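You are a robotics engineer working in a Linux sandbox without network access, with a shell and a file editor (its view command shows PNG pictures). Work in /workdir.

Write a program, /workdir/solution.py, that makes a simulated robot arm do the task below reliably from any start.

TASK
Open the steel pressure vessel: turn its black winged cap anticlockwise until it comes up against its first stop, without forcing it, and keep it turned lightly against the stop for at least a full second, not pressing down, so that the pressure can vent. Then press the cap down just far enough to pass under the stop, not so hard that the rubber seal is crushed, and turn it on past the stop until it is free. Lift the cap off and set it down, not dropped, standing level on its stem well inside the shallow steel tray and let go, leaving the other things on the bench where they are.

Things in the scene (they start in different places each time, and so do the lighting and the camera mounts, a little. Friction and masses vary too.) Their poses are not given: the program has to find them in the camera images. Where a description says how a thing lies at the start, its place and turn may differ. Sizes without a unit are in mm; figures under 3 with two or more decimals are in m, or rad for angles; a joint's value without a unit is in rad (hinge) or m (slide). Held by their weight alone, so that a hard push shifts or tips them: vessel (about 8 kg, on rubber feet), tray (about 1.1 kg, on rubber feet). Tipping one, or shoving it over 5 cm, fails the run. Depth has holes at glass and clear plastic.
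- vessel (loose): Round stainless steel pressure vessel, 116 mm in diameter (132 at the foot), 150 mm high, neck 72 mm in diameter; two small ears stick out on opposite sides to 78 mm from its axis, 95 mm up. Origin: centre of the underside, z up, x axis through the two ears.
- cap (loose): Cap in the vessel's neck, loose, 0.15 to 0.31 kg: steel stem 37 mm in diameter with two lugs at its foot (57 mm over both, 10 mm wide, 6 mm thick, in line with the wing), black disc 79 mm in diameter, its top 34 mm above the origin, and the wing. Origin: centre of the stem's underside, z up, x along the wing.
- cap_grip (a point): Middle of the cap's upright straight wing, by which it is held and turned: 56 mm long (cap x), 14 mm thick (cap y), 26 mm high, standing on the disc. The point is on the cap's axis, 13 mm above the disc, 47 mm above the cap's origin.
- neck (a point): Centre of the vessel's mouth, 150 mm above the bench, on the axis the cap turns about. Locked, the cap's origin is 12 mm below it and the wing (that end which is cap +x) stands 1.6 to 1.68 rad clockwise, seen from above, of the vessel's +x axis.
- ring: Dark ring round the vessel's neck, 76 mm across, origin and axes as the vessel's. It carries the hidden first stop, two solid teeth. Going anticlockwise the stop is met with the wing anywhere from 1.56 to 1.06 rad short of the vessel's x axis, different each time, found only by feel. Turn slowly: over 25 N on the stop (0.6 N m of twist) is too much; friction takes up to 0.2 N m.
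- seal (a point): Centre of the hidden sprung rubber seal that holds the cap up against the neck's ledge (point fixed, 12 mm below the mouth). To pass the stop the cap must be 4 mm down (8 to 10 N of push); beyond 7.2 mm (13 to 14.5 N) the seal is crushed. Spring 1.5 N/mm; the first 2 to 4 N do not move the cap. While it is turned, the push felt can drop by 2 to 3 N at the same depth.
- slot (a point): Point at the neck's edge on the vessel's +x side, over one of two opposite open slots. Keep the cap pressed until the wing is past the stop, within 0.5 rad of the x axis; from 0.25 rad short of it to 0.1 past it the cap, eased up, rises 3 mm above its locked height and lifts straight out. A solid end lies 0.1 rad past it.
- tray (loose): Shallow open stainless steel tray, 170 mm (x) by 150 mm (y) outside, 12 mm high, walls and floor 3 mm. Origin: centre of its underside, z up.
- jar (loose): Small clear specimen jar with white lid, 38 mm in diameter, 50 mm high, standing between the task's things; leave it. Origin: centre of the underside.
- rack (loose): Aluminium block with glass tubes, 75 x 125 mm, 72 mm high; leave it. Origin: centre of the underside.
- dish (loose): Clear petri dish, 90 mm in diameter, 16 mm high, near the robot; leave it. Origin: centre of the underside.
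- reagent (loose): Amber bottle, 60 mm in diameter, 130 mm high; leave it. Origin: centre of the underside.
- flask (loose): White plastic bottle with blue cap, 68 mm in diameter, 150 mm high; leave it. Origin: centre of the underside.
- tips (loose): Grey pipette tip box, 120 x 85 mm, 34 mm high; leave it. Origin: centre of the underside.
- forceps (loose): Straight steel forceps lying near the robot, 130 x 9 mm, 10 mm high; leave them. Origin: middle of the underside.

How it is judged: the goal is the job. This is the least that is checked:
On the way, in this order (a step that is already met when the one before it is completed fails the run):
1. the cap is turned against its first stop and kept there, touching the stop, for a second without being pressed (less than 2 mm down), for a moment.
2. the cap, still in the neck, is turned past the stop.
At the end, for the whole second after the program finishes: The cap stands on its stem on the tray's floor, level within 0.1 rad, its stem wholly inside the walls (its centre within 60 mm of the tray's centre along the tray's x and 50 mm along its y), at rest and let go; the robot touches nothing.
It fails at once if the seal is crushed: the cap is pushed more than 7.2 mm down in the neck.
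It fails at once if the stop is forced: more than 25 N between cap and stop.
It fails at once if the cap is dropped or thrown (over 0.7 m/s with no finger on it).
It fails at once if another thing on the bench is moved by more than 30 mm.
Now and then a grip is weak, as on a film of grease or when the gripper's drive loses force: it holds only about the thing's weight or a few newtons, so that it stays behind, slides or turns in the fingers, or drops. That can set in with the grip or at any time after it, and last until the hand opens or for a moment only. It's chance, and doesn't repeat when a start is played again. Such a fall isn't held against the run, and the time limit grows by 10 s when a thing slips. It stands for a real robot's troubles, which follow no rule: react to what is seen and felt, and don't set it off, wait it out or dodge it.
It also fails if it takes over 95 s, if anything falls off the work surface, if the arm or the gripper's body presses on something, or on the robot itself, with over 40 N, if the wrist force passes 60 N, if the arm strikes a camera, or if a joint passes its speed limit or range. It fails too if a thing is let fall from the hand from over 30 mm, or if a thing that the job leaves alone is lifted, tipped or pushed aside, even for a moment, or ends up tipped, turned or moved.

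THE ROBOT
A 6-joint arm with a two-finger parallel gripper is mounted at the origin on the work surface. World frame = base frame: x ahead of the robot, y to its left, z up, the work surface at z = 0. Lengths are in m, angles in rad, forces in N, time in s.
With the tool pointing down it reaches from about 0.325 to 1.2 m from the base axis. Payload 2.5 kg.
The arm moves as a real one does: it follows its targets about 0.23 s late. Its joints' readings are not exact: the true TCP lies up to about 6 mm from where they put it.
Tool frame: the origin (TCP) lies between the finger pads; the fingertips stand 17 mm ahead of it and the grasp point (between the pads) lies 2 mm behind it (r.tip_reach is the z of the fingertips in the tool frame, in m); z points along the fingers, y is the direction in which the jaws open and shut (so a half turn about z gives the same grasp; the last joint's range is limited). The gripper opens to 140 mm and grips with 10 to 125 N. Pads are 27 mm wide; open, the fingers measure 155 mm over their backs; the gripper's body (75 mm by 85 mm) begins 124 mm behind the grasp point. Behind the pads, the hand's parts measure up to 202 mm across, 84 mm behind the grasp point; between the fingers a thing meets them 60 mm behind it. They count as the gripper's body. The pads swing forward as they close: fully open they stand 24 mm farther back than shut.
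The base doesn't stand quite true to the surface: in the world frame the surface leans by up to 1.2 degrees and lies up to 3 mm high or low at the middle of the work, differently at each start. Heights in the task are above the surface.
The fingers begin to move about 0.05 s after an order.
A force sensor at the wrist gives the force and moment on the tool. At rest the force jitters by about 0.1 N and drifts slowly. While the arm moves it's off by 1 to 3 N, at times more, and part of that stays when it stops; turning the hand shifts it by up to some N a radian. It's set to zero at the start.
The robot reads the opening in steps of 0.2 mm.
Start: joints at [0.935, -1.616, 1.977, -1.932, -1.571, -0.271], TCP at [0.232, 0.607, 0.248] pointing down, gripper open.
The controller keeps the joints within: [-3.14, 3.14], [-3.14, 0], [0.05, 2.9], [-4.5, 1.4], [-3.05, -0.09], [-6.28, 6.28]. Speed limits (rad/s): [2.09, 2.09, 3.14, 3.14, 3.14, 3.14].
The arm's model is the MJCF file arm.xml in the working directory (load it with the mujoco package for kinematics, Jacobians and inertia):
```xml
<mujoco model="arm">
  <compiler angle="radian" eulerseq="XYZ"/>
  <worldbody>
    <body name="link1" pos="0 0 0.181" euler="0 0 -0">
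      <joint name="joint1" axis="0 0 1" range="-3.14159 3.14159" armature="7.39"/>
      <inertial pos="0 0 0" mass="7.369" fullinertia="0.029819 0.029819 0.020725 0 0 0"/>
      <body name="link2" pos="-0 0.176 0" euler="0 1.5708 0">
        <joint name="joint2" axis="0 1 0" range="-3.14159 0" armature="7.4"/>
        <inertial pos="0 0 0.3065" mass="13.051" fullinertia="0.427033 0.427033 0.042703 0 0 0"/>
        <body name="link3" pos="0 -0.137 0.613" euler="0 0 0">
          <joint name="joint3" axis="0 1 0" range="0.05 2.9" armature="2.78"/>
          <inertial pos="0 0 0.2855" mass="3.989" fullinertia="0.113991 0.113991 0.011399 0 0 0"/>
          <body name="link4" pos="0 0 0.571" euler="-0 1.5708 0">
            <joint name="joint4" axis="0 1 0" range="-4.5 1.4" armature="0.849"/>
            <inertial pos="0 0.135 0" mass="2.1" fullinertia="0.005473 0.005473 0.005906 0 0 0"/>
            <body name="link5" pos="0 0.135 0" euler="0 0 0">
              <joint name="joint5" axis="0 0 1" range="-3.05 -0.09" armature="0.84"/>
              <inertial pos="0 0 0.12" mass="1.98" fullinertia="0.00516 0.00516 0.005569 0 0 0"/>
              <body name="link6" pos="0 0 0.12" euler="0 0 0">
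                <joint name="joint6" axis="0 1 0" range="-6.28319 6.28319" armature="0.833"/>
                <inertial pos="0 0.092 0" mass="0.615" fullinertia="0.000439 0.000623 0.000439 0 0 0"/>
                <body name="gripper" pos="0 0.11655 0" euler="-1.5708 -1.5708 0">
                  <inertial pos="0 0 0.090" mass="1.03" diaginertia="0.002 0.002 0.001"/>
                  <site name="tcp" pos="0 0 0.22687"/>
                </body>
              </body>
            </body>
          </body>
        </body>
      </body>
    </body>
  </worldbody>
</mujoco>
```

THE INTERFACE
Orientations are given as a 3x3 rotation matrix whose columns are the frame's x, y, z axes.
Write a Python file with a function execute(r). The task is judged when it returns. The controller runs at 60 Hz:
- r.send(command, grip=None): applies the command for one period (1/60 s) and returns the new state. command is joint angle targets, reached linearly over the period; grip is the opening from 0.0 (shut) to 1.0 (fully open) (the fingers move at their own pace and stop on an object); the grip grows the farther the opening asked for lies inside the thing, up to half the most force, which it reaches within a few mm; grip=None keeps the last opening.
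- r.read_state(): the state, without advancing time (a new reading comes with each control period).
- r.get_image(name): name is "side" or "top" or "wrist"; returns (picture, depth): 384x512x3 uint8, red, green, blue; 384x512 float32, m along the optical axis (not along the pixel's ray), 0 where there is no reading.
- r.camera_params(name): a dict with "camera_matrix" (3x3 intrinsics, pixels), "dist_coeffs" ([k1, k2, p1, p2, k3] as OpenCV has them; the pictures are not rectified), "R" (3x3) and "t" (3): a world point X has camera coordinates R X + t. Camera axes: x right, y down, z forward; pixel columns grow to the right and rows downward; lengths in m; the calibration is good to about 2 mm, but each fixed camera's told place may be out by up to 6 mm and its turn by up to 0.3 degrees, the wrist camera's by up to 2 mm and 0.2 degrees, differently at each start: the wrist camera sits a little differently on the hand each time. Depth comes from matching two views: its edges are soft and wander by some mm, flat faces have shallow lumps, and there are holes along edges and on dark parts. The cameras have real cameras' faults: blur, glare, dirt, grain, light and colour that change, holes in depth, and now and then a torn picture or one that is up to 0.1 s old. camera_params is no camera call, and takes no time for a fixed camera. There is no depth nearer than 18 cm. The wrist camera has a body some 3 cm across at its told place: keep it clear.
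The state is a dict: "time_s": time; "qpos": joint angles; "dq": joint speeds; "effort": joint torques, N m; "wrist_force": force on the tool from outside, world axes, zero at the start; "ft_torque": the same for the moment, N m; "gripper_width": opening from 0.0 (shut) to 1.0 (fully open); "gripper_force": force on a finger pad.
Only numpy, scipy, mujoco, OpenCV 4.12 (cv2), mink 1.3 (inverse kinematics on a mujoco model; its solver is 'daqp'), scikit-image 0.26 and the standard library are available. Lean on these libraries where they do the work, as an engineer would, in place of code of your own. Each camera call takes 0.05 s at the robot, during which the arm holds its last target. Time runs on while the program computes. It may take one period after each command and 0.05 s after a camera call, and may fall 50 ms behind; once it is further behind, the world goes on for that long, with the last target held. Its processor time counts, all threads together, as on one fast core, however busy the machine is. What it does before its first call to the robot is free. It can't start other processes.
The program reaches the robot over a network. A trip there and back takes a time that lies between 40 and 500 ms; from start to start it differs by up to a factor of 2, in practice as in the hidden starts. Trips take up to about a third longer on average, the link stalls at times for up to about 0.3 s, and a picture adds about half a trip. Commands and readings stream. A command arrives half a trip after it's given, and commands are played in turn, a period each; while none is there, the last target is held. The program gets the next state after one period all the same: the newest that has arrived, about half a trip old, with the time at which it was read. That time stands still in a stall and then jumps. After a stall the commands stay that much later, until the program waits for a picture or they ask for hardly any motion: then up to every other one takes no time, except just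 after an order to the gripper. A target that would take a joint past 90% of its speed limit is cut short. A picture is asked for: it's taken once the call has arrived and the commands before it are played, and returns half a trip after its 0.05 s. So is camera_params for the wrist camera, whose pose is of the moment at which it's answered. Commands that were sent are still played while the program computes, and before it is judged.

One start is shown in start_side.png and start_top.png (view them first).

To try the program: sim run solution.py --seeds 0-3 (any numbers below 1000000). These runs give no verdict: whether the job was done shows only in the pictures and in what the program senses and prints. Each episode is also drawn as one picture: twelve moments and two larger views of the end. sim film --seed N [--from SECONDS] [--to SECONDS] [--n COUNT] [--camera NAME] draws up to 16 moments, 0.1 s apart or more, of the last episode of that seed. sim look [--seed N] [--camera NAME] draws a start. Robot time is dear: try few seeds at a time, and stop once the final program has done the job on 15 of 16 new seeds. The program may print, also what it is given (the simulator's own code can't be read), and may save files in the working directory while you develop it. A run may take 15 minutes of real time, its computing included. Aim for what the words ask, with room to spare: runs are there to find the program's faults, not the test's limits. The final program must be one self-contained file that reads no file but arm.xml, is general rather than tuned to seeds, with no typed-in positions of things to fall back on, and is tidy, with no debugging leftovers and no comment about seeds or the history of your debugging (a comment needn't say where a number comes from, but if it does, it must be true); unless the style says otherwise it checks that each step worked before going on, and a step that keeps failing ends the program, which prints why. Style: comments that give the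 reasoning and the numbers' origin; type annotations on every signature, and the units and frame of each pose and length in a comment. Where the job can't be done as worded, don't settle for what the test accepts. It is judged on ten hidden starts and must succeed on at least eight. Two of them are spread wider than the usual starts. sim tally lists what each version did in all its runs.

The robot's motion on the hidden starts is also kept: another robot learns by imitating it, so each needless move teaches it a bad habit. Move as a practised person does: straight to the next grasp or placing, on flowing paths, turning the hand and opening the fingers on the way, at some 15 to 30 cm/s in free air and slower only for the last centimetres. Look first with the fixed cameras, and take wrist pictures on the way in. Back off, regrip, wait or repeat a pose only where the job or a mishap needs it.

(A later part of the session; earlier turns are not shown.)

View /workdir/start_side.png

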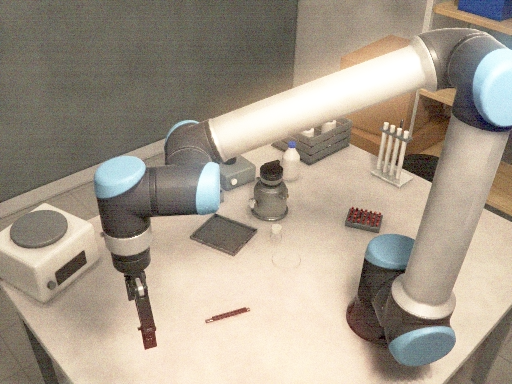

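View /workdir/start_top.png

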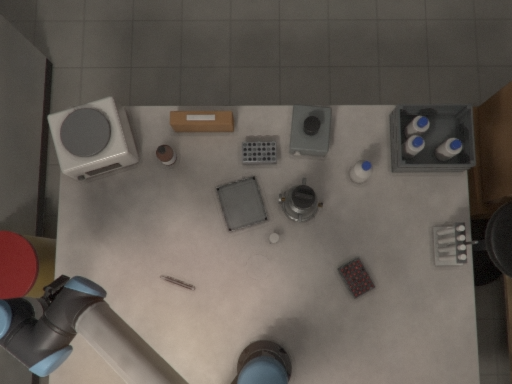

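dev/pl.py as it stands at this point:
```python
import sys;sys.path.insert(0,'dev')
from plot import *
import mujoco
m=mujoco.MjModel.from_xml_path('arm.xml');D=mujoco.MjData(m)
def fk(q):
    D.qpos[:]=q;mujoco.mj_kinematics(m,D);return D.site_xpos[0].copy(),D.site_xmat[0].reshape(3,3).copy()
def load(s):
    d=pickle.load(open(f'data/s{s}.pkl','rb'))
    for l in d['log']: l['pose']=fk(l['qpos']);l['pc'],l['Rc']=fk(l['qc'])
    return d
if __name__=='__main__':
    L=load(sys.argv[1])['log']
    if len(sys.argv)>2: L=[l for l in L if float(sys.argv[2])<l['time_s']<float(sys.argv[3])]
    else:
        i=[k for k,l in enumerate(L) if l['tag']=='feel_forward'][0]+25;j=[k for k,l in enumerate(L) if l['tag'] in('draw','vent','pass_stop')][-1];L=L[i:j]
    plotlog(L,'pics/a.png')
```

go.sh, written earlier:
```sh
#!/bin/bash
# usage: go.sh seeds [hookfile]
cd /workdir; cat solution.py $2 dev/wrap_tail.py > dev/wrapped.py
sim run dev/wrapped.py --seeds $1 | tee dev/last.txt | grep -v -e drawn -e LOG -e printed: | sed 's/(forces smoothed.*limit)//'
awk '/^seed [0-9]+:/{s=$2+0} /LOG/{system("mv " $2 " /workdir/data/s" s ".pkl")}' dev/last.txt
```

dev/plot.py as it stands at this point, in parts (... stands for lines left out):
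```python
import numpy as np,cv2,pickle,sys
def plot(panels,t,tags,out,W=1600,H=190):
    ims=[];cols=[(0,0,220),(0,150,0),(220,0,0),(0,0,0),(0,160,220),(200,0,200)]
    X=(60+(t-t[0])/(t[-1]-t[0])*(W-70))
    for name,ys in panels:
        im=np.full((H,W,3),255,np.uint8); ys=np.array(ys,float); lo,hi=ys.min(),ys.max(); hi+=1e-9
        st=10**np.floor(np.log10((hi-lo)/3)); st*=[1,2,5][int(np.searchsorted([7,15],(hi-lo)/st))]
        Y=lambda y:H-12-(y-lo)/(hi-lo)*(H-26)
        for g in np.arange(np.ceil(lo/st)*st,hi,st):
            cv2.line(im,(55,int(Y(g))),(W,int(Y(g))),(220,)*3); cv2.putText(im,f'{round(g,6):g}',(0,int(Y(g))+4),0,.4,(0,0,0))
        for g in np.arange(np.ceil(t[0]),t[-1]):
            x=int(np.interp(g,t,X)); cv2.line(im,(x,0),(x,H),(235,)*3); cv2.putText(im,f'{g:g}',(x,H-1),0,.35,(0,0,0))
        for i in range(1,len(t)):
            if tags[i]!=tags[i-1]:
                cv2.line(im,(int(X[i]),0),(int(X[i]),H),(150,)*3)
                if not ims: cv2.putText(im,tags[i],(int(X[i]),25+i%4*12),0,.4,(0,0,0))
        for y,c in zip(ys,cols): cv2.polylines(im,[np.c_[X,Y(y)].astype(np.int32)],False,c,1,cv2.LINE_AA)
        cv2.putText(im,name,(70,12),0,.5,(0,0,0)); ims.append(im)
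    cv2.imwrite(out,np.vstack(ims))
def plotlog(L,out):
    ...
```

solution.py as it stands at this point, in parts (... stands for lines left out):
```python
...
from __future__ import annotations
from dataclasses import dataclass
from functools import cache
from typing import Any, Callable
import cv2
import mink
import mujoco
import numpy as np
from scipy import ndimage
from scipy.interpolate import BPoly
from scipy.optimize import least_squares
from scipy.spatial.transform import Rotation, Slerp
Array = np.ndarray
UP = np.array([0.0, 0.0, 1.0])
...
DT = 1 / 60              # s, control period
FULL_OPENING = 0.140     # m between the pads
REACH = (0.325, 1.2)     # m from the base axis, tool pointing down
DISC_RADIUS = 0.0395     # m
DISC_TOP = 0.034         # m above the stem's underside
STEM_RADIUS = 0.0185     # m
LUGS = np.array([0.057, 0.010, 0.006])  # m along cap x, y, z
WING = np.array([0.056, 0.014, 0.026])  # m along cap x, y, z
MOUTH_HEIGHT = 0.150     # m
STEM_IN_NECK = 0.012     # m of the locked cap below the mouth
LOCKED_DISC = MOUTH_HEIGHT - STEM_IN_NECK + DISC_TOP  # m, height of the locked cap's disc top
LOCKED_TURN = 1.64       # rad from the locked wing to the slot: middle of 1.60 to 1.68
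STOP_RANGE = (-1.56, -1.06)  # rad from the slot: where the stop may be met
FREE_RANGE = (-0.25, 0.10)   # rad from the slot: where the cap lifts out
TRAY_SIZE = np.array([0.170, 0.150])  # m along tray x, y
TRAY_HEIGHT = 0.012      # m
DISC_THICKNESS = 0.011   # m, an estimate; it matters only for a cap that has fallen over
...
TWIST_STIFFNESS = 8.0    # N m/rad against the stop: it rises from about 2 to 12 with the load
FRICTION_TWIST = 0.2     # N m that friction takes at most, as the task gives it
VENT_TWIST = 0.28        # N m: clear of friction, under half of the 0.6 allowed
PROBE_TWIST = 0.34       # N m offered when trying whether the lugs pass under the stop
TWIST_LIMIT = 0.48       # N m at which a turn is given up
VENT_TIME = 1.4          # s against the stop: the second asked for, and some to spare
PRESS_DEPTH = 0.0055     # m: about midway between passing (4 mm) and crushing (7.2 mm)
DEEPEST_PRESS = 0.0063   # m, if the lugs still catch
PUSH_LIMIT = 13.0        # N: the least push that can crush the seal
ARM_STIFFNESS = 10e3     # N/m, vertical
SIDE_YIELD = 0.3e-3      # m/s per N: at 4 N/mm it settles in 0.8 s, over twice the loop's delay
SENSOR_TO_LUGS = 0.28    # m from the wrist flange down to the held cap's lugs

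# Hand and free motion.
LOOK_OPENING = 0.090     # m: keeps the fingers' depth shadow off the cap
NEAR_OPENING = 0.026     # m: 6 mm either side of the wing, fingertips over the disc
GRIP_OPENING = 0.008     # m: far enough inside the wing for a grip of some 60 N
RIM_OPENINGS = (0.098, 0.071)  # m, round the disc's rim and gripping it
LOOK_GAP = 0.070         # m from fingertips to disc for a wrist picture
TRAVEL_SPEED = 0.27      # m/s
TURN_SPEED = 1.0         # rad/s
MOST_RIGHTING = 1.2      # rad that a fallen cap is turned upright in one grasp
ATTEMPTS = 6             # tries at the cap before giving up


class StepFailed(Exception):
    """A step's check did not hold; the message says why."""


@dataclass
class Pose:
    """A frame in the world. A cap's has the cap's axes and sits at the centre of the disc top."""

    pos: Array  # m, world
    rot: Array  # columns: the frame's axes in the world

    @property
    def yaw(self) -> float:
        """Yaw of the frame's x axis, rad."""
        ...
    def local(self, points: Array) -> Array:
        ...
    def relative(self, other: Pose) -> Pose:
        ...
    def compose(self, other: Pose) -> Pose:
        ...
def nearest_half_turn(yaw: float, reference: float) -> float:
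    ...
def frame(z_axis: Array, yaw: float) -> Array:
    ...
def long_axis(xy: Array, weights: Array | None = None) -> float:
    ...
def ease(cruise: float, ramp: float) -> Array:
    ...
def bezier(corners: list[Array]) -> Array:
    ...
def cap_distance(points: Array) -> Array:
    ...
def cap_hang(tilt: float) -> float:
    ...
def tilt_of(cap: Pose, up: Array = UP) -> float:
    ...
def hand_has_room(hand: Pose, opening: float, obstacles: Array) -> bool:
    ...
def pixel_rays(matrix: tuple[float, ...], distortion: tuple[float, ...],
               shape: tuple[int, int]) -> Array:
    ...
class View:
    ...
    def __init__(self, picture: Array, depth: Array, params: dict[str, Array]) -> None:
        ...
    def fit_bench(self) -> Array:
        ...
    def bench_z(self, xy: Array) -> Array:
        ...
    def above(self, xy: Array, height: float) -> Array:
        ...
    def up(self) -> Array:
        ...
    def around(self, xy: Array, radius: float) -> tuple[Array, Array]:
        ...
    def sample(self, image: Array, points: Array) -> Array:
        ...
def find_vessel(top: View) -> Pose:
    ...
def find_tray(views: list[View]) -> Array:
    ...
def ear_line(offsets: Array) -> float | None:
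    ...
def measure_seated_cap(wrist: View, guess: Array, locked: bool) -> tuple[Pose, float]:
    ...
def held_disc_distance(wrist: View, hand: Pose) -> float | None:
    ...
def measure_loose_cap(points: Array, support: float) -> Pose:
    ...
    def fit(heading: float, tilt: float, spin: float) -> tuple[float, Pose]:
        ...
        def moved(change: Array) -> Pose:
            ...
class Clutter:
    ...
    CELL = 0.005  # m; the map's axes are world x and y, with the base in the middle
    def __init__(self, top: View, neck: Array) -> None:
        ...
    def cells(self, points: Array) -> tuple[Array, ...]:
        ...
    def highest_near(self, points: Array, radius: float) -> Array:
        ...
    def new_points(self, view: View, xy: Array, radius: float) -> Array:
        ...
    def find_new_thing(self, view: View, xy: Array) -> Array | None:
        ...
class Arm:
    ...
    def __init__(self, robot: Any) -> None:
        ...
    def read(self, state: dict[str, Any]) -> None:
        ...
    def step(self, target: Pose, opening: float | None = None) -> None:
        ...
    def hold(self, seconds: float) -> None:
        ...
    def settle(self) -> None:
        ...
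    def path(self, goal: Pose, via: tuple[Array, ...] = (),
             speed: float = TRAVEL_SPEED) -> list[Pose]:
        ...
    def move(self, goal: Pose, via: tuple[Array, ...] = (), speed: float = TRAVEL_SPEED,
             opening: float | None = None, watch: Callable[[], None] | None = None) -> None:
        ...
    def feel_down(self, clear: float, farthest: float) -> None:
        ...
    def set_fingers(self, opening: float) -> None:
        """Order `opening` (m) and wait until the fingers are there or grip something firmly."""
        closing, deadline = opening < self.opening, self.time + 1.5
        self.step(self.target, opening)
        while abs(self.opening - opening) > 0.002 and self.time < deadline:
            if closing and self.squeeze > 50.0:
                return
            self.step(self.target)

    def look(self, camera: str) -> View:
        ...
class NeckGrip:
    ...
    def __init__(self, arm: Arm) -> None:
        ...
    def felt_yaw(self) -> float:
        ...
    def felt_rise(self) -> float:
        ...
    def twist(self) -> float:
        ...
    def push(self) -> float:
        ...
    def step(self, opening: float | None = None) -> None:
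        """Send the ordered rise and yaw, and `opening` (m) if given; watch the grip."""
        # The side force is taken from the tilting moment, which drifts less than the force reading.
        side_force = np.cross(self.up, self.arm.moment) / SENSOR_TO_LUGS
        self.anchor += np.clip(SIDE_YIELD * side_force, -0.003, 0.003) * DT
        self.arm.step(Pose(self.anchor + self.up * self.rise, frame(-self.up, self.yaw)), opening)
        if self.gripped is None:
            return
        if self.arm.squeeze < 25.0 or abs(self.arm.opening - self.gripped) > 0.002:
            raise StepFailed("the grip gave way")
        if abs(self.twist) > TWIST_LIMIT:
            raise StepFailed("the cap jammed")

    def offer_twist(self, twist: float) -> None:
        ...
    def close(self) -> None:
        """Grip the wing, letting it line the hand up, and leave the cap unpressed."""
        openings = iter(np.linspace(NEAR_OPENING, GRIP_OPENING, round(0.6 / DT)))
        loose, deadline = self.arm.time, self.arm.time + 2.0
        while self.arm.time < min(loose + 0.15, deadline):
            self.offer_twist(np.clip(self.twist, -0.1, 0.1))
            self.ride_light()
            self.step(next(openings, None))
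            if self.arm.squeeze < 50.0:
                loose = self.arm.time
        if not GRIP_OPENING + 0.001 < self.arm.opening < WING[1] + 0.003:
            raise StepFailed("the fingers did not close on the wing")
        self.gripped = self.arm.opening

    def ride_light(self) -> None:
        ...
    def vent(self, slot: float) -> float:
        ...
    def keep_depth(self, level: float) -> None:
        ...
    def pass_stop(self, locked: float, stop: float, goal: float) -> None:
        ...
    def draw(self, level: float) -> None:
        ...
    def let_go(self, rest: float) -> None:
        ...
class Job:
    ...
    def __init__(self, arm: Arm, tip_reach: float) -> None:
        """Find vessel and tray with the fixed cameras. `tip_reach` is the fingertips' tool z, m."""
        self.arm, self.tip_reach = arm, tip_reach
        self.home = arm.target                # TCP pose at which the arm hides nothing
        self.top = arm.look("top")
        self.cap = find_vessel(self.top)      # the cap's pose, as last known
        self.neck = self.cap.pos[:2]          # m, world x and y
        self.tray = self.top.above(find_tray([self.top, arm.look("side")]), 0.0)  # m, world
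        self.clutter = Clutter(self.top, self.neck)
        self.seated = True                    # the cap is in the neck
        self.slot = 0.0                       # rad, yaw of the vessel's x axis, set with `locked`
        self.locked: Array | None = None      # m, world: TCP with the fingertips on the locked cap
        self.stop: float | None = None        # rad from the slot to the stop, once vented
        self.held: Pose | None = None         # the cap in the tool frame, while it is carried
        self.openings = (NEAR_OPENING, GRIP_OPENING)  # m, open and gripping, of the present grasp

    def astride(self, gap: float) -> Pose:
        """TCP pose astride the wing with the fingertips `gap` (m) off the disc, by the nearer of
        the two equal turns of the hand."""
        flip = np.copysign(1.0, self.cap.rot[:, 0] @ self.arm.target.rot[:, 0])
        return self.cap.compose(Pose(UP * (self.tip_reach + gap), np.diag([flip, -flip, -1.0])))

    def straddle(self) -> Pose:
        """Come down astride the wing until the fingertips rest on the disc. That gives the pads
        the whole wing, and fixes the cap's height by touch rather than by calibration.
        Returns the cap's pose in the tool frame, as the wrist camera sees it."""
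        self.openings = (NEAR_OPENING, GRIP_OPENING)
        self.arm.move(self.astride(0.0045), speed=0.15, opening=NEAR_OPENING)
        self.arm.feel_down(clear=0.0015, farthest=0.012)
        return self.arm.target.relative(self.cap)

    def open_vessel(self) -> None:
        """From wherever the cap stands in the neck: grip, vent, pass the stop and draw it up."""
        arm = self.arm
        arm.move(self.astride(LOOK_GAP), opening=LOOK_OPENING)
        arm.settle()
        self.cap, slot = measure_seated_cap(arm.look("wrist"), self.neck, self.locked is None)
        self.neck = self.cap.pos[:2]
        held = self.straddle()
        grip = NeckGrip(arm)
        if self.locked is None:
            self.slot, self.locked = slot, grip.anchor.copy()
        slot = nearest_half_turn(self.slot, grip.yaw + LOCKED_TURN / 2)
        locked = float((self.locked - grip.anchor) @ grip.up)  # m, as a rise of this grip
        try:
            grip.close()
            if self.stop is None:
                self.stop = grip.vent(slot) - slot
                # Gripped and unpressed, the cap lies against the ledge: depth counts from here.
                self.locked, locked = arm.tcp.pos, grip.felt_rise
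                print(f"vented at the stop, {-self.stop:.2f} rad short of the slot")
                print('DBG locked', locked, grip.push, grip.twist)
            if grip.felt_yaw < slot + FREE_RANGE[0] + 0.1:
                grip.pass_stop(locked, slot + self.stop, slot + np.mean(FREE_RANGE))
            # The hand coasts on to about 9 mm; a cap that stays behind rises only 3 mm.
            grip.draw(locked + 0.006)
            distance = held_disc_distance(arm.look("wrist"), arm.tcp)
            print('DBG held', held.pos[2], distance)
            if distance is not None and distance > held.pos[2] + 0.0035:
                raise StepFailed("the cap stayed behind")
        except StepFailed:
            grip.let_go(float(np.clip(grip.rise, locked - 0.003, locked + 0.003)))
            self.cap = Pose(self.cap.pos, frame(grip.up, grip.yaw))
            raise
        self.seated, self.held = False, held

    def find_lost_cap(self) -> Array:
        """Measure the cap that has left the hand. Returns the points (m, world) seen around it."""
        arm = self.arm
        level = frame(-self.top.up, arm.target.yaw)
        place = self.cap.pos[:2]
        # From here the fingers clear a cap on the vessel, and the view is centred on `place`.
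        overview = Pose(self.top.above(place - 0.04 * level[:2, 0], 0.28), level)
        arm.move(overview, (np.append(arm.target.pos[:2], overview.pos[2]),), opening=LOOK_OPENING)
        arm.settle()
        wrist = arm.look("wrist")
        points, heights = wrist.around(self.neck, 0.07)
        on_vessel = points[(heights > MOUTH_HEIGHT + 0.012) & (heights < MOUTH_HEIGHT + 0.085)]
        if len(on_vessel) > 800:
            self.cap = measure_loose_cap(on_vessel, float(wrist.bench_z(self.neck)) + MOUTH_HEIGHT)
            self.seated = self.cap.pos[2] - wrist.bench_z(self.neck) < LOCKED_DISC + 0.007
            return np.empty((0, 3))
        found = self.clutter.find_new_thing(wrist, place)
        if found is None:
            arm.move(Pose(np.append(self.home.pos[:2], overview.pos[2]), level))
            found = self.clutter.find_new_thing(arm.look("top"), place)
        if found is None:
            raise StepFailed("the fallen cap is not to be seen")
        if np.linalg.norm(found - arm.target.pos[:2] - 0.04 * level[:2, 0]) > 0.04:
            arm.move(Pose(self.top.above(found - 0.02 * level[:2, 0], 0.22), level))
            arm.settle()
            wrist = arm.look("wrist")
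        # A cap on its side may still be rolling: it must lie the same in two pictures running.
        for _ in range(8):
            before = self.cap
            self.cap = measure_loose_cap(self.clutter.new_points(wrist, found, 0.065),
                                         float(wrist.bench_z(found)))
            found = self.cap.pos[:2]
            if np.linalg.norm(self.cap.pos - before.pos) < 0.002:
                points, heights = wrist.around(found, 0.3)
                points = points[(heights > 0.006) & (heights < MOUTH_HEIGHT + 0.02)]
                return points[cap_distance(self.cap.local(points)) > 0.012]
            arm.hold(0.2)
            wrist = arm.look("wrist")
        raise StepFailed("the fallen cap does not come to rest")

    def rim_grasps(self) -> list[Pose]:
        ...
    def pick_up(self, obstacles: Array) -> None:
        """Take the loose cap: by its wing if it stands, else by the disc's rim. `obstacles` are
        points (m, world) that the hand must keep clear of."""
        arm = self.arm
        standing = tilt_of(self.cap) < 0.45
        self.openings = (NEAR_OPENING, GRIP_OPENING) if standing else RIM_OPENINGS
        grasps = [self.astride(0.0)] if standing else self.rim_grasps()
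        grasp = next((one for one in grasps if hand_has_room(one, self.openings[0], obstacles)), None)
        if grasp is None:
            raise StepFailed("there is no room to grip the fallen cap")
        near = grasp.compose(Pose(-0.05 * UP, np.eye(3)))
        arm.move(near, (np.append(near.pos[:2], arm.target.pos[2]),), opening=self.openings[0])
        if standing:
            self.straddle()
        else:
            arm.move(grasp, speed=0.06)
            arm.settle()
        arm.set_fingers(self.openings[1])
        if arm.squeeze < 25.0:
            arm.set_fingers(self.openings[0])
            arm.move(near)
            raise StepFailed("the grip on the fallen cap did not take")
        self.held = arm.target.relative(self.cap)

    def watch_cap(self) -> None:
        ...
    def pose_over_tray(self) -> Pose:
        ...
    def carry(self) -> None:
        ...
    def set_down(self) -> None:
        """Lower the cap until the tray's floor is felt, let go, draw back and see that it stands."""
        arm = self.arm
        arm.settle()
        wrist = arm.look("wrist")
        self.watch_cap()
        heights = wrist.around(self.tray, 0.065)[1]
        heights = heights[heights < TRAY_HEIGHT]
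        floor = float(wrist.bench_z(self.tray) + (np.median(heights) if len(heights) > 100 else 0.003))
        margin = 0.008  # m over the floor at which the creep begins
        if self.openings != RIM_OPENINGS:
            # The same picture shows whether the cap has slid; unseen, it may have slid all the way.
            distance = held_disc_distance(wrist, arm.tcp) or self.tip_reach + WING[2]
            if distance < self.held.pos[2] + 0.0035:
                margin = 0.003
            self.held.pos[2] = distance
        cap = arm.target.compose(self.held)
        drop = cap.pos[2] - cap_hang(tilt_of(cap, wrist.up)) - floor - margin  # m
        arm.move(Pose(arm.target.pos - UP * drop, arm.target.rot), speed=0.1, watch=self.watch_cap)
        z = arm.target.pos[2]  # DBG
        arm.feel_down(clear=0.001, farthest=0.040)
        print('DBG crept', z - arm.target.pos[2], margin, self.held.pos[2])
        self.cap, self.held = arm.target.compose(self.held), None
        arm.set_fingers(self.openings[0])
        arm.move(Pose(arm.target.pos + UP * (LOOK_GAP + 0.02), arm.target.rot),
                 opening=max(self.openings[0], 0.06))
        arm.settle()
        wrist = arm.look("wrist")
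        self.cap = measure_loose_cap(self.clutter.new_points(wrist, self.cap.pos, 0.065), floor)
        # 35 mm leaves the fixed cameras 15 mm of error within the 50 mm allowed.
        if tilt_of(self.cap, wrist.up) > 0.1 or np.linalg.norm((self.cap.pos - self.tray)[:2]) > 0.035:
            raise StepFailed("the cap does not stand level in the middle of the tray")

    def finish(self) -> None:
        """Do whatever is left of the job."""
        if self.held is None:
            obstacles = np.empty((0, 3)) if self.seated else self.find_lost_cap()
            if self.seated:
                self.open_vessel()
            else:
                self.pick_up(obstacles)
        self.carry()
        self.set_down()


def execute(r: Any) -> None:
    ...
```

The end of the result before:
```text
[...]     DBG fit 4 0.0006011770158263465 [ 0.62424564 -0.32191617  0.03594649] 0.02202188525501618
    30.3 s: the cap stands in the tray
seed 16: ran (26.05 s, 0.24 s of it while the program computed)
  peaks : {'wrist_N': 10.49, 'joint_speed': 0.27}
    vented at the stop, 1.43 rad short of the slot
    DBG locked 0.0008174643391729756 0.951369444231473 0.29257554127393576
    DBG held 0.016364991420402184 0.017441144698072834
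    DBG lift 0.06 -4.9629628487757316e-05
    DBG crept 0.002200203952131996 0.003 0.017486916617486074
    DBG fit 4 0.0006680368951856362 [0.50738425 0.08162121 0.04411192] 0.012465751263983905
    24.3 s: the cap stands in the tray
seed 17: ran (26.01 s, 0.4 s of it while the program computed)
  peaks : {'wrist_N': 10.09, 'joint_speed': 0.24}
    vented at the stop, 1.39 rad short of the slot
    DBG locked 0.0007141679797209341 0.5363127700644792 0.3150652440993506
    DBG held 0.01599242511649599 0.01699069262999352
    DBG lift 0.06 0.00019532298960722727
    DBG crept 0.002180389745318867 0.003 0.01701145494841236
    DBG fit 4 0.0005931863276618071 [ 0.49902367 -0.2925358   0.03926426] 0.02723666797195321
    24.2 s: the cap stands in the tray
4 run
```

```bash
cd /workdir; python dev/pl.py 14
```

View /workdir/pics/a.png

```text
Traceback (most recent call last):
  File "/workdir/dev/pl.py", line 15, in <module>
    i=[k for k,l in enumerate(L) if l['tag']=='feel_forward'][0]+25;j=[k for k,l in enumerate(L) if l['tag'] in('draw','vent','pass_stop')][-1];L=L[i:j]
      ~~~~~~~~~~~~~~~~~~~~~~~~~~~~~~~~~~~~~~~~~~~~~~~~~~~~~~~^^^
IndexError: list index out of range
```

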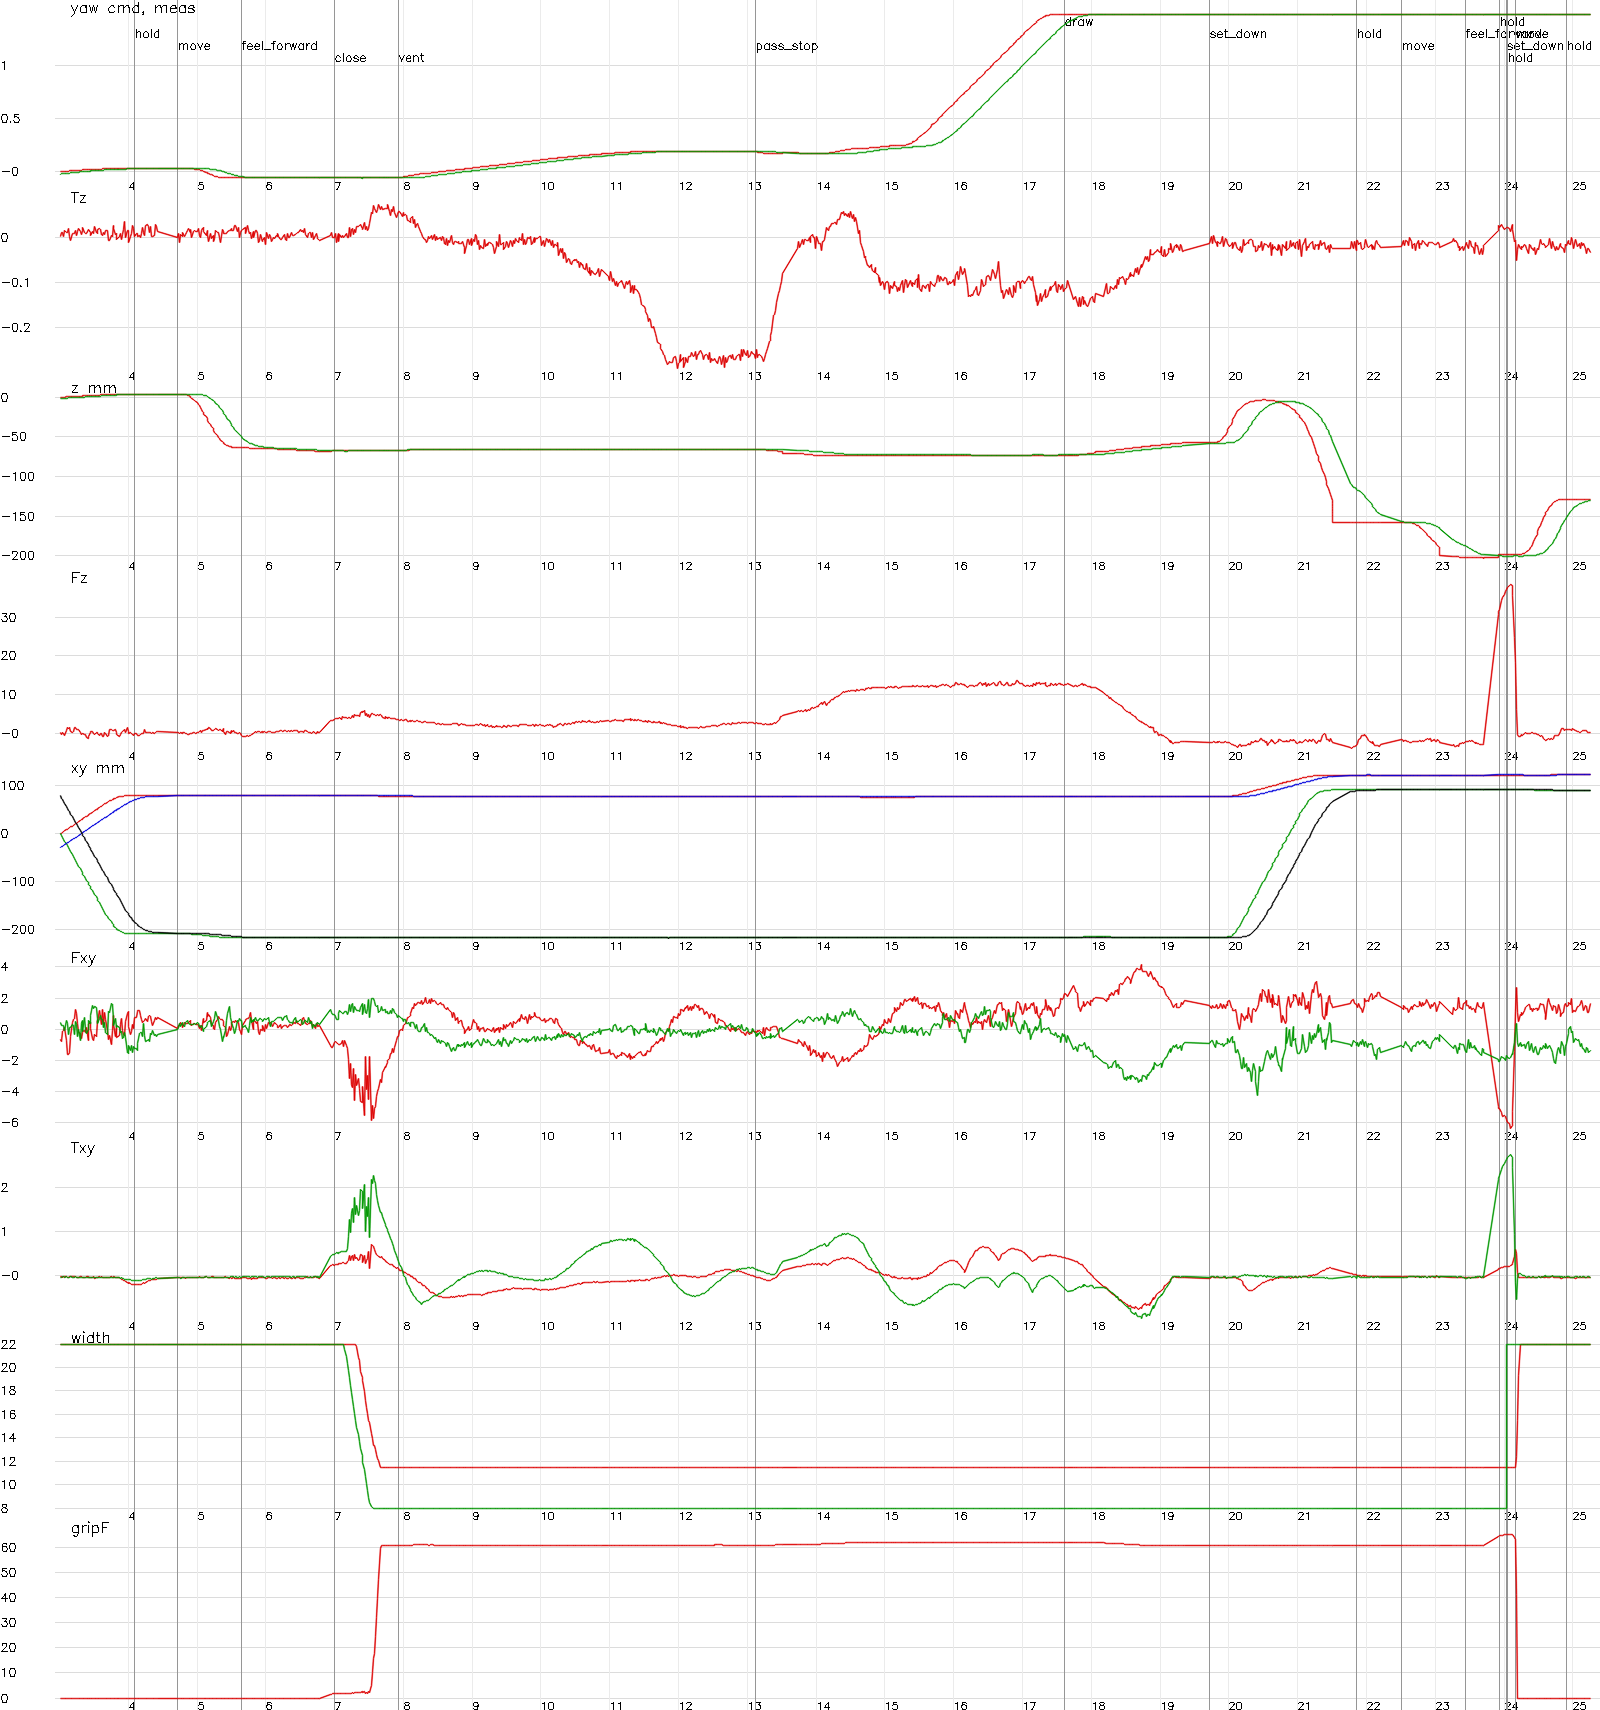

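```bash
cd /workdir; sed -i 's/feel_forward/feel_down/' dev/pl.py; sed -i 's/W=1600,H=190/W=1400,H=135/' dev/plot.py; python dev/pl.py 14
```

View /workdir/pics/a.png

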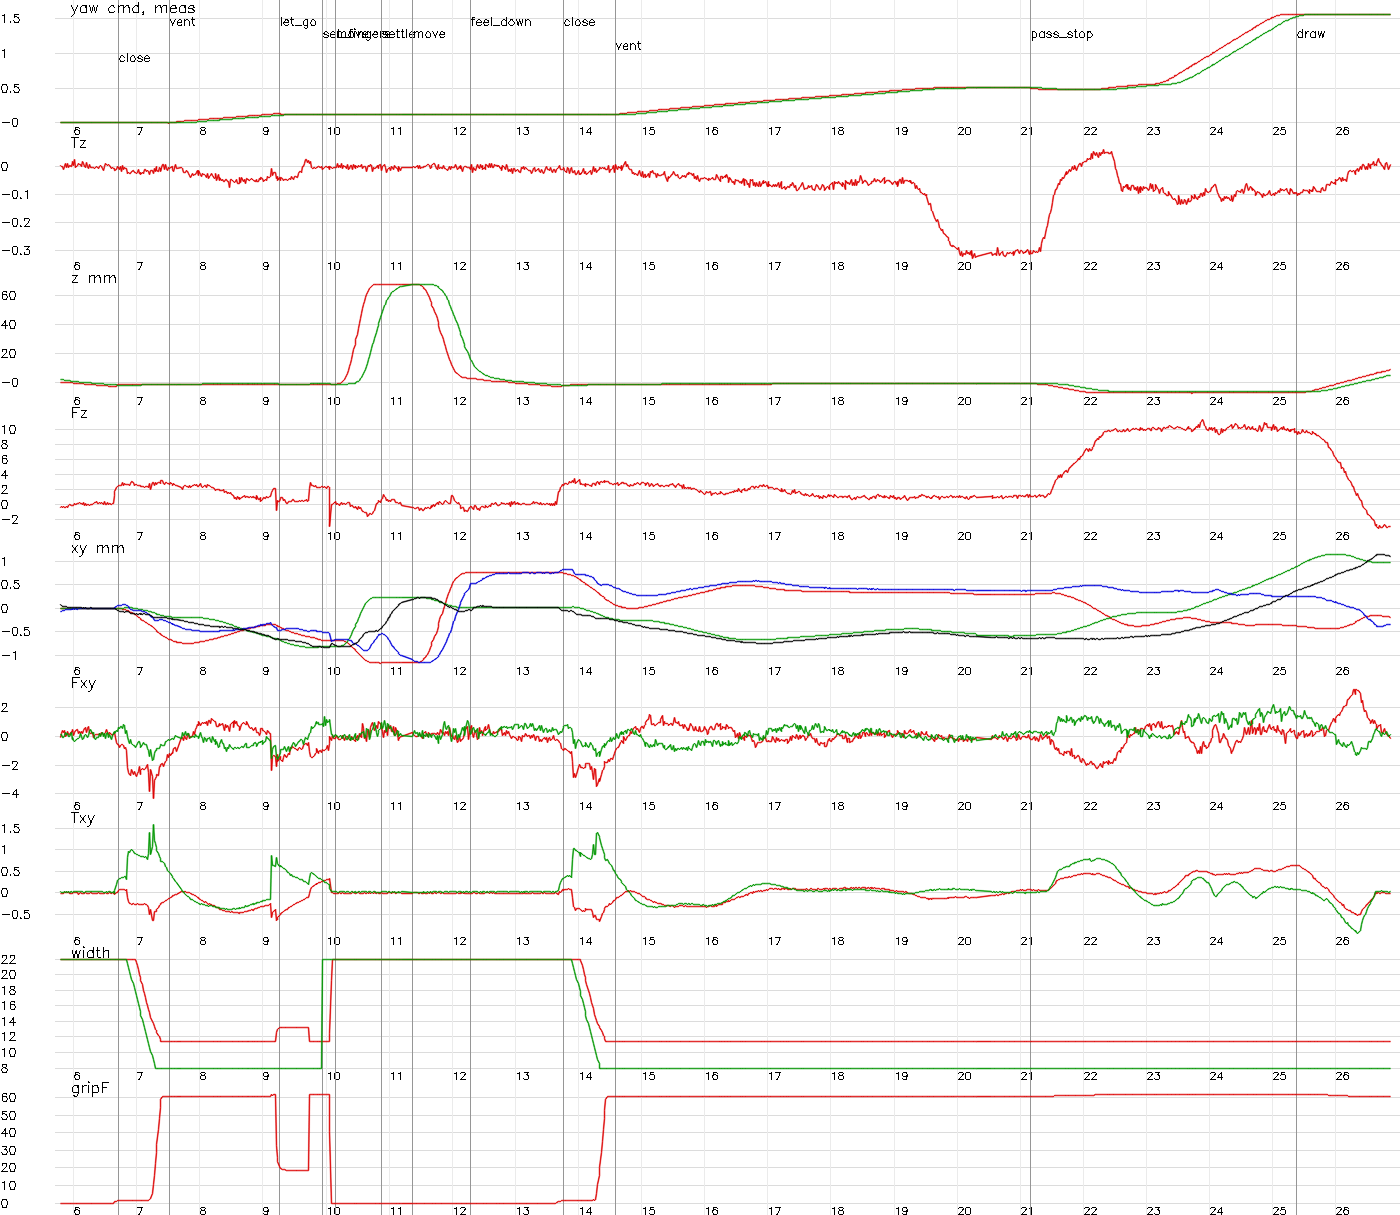

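```bash
cd /workdir; cat > dev/ed.py <<'E'
s=open('solution.py').read()
def rep(a,b):
    global s
    assert s.count(a)==1,(s.count(a),a)
    s=s.replace(a,b)
def between(a,b,new):
    global s
    i=s.index(a); j=s.index(b,i) if b else len(s)
    s=s[:i]+new+s[j:]
def save(): open('solution.py','w').write(s)
E
cat > dev/edit2.py <<'E'
from ed import *
rep('''the message says why."""

''','''the message says why."""


class Slipped(StepFailed):
    """The grip failed with the wing still between the jaws, so it can be renewed on the spot."""

''')
rep("LOOK_GAP =","FIRM_SQUEEZE = 45.0      # N: below this, that grip has lost force\nLOOK_GAP =")
rep('''if self.arm.squeeze < 25.0 or abs(self.arm.opening - self.gripped) > 0.002:
            raise StepFailed(''','''if self.arm.squeeze < FIRM_SQUEEZE or abs(self.arm.opening - self.gripped) > 0.002:
            raise Slipped(''')
rep("self.squeeze > 50.0","self.squeeze > FIRM_SQUEEZE")
rep("self.arm.squeeze < 50.0","self.arm.squeeze < FIRM_SQUEEZE")
rep("if arm.squeeze < 25.0","if arm.squeeze < FIRM_SQUEEZE")
rep("> 0.0007:","> 0.0009:")
rep("        self.held: Pose | None = None ","        self.grasp: Pose | None = None        # the seated cap in the tool frame, while astride it\n        self.held: Pose | None = None ")
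between("    def straddle(self)","        grip = NeckGrip(arm)\n",'''    def straddle(self) -> None:
        """Come down astride the wing until the fingertips rest on the disc. That gives the pads
        the whole wing, and fixes the cap's height by touch rather than by calibration."""
        self.openings = (NEAR_OPENING, GRIP_OPENING)
        self.arm.move(self.astride(0.0045), speed=0.15, opening=NEAR_OPENING)
        self.arm.feel_down(clear=0.0015, farthest=0.014)

    def open_vessel(self) -> None:
        """From wherever the cap stands in the neck: grip, vent, pass the stop and draw it up."""
        arm = self.arm
        grasp, self.grasp = self.grasp, None
        if grasp is None:
            arm.move(self.astride(LOOK_GAP), opening=LOOK_OPENING)
            arm.settle()
            self.cap, slot = measure_seated_cap(arm.look("wrist"), self.neck, self.locked is None)
            if self.locked is None:
                self.slot, self.neck = slot, self.cap.pos[:2]
        self.straddle()
        grasp = grasp or arm.target.relative(self.cap)
''')
rep("self.slot, self.locked = slot, grip.anchor.copy()","self.locked = grip.anchor.copy()")
rep("# rad, yaw of the vessel's x axis, set with `locked`","# rad, yaw of the vessel's x axis, once seen close up")
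between("            print('DBG held'","    def find_lost_cap",'''            print('DBG held', grasp.pos[2], distance)
            if distance is not None and distance > grasp.pos[2] + SLIDE_LIMIT:
                raise Slipped("the cap stayed behind")
            grip.step()  # a last check of the grip before the cap leaves the neck
        except StepFailed as failure:
            # Let go, the cap is at most at its locked height, or 3 mm over that near the slot.
            highest = locked + (0.003 if grip.yaw > slot + FREE_RANGE[0] - 0.1 else 0.0)
            grip.let_go(float(np.clip(grip.rise, locked - 0.003, highest)))
            disc = grip.anchor + grip.up * (highest - self.tip_reach)
            self.cap = Pose(disc, frame(grip.up, grip.yaw))
            if isinstance(failure, Slipped):
                self.grasp = grasp
            raise
        self.seated, self.held = False, grasp

''')
rep("self.held.pos[2] + 0.0035","self.held.pos[2] + SLIDE_LIMIT")
rep("LOOK_GAP =","SLIDE_LIMIT = 0.003      # m from fingertips to held disc; closing on the wing leaves about 1 mm\nLOOK_GAP =")
between("        # 35 mm leaves","    def finish",'''        if not self.cap_is_placed():
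            raise StepFailed("the cap does not stand level in the middle of the tray")

    def cap_is_placed(self) -> bool:
        """Whether the cap, as last seen, stands level well inside the tray. 35 mm leaves the fixed
        cameras 15 mm of error within the 50 mm allowed."""
        return bool(tilt_of(self.cap, self.top.up) < 0.1
                    and np.linalg.norm((self.cap.pos - self.tray)[:2]) < 0.035)

''')
rep('''            else:
                self.pick_up''','''            elif self.cap_is_placed():
                return
            else:
                self.pick_up''')
save()
E
python dev/edit2.py
cat > dev/hook_drop.py <<'E'

import os as _os
_rng=np.random.default_rng(int.from_bytes(_os.urandom(4),'big'))
_H=dict(n=0,at=int(_rng.integers(45,95)),p=0,pat=int(_rng.integers(40,260)))
def _hook(tap, log, grip):
    import sys
    f=sys._getframe(); names=[]
    while f: names.append(f.f_code.co_name); f=f.f_back
    if 'pass_stop' in names:
        _H['p']+=1
        if _H['p']==_H['pat']: print('INJECT weak', _H['pat']); return 0.0125/0.14
    if 'carry' in names:
        _H['n']+=1
        if _H['n']==_H['at']: print('INJECT drop', _H['at']); return 0.0145/0.14
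        if _H['n']==_H['at']+14: return 0.008/0.14
    return grip
E
dev/go.sh 18-21 dev/hook_drop.py
```

```text
seed 18: ran (44.76 s, 1.46 s of it while the program computed)
  peaks : {'wrist_N': 14.0, 'joint_speed': 0.31}
    vented at the stop, 1.36 rad short of the slot
    DBG locked 0.0008031122885671004 0.32617206882905575 0.3074824954942284
    INJECT weak 122
    16.1 s: the grip gave way
    21.8 s: the grip gave way
    DBG held 0.01565440967936182 0.016820600365852485
    DBG lift 0.06 0.0001456879472185868
    INJECT drop 85
    33.2 s: the cap slipped out of the hand
    DBG share 0.8858710527420044
    DBG fit 40 0.001857178988348066 [0.45345713 0.1782738  0.04114456] 2.444746225817676
    36.4 s: what lies there does not look like the cap
    DBG share 0.8773630857467651
    DBG fit 40 0.0018348419812498802 [0.4465106  0.17774542 0.05072102] 0.6841798259537956
    39.4 s: what lies there does not look like the cap
    DBG share 0.8852063417434692
    DBG fit 40 0.0018722344310530665 [0.44691079 0.17765448 0.05115489] 0.6601458327279817
    42.4 s: what lies there does not look like the cap
    giving up after 6 tries, for the reasons above
seed 19: ran (40.17 s, 2.07 s of it while the program computed)
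  peaks : {'wrist_N': 11.11, 'joint_speed': 0.28}
    vented at the stop, 1.06 rad short of the slot
    DBG locked 0.0006555802818297538 0.7682695828956708 0.31294588350281277
    DBG held 0.018216604796100124 0.018866197165843278
    DBG lift 0.06 0.000150386488345422
    INJECT drop 79
    24.0 s: the cap slipped out of the hand
    DBG share 0.855198323726654
    DBG fit 40 0.001832182975171344 [0.48937402 0.13017653 0.04518597] 0.6094741600627331
    26.8 s: what lies there does not look like the cap
    DBG share 0.8518904447555542
    DBG fit 40 0.001767279517328089 [0.48839747 0.12970038 0.04355729] 0.6561270839079842
    29.6 s: what lies there does not look like the cap
    DBG share 0.8409420251846313
    DBG fit 40 0.0017380259768564883 [0.48962509 0.12997435 0.04372889] 0.6601053240629662
    32.4 s: what lies there does not look like the cap
    DBG share 0.8517325520515442
    DBG fit 40 0.0017619707921463015 [0.48970163 0.12975662 0.04361052] 0.6520778171756862
    35.2 s: what lies there does not look like the cap
    DBG share 0.8382269144058228
    DBG fit 40 0.0017633234428739543 [0.48921365 0.12960134 0.0448597 ] 0.6353507389276615
    38.0 s: what lies there does not look like the cap
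    giving up after 6 tries, for the reasons above
seed 20: ran (65.78 s, 1.77 s of it while the program computed)
  peaks : {'wrist_N': 12.8, 'joint_speed': 0.35}
    vented at the stop, 1.20 rad short of the slot
    DBG locked 0.0007955320985206325 0.9621710986969043 0.29223145155367536
    INJECT weak 139
    18.4 s: the grip gave way
    DBG held 0.017769379300593132 0.018347166664117117
    DBG lift 0.06 -0.00016659596299506418
    INJECT drop 56
    29.1 s: the cap slipped out of the hand
    DBG share 0.39999666810035706
    DBG share 0.7029902338981628
    DBG fit 40 0.0018128236778571607 [0.61858337 0.04181111 0.03052007] 2.3505401077146257
    37.5 s: what lies there does not look like the cap
    DBG share 0.4158366620540619
    DBG share 0.7493321299552917
    DBG fit 40 0.0017693483062362157 [0.61871288 0.0420026  0.02969484] 2.354560522235418
    46.2 s: what lies there does not look like the cap
    DBG share 0.41437238454818726
    DBG share 0.71241694688797
    DBG fit 40 0.001949011767233612 [0.61786133 0.04230752 0.03086546] 2.3236523296905114
    54.9 s: what lies there does not look like the cap
    DBG share 0.3961154818534851
    DBG share 0.6416876912117004
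    DBG fit 40 0.00178699647862862 [0.61928041 0.0419805  0.0299717 ] 2.3776564804940166
    63.5 s: what lies there does not look like the cap
    giving up after 6 tries, for the reasons above
seed 21: ran (40.48 s, 1.75 s of it while the program computed)
  peaks : {'wrist_N': 10.97, 'joint_speed': 0.25}
    vented at the stop, 1.42 rad short of the slot
    DBG locked 0.0006771776075332218 0.5309396431601655 0.29396369996648536
    INJECT weak 222
    16.1 s: the grip gave way
    DBG held 0.01777027641906417 0.018360790524615405
    DBG lift 0.06 -4.1724683642385685e-05
    INJECT drop 73
    24.5 s: the cap slipped out of the hand
    DBG share 0.7948727607727051
    DBG fit 40 0.0018083072710963406 [ 0.39999847 -0.15016543  0.04995955] 0.6404052189821361
    27.7 s: what lies there does not look like the cap
    DBG share 0.7308075428009033
    DBG fit 40 0.0018067056167252577 [ 0.40107442 -0.14448482  0.03957149] 2.4765994470430006
    31.2 s: what lies there does not look like the cap
    DBG share 0.839974582195282
    DBG fit 40 0.0018877142139011205 [ 0.4008122  -0.14466632  0.039371  ] 2.477706866418291
    34.7 s: what lies there does not look like the cap
    DBG share 0.8308878540992737
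    DBG fit 40 0.0018356958815693005 [ 0.39935341 -0.15153472  0.04883296] 0.670939892965605
    38.2 s: what lies there does not look like the cap
    giving up after 6 tries, for the reasons above
4 run
```

```bash
cd /workdir; cat > dev/t7.py <<'E'
import sys;sys.path[:0]=['dev','.']
from pl import *
import solution as S
r1=[];r2=[]
for s,c in ((18,(.45,.178)),(19,(.489,.13)),(20,(.618,.042)),(21,(.4,-.148))):
    d=load(s);n,im,p,i=d['pics'][-4];v=S.View(*im,p)
    u=p['camera_matrix']@(p['R']@np.r_[c,.04]+p['t']);u0,v0=(u[:2]/u[2]).astype(int)
    h=cv2.applyColorMap(np.clip(v.heights/.09*255,0,255).astype(np.uint8),cv2.COLORMAP_TURBO);h[~v.valid]=0
    for r,x in ((r1,v and im[0][...,::-1]),(r2,h)): r.append(cv2.resize(x[v0-60:v0+60,u0-60:u0+60],(360,360),interpolation=cv2.INTER_NEAREST))
cv2.imwrite('pics/a.png',np.vstack([np.hstack(r1),np.hstack(r2)]))
E
python dev/t7.py; cp pics/a.png pics/b.png; python dev/pl.py 18; for s in 18 19 20 21; do cp data/s$s.pkl data/sf$s.pkl; done
```

View /workdir/pics/b.png

View /workdir/pics/a.png

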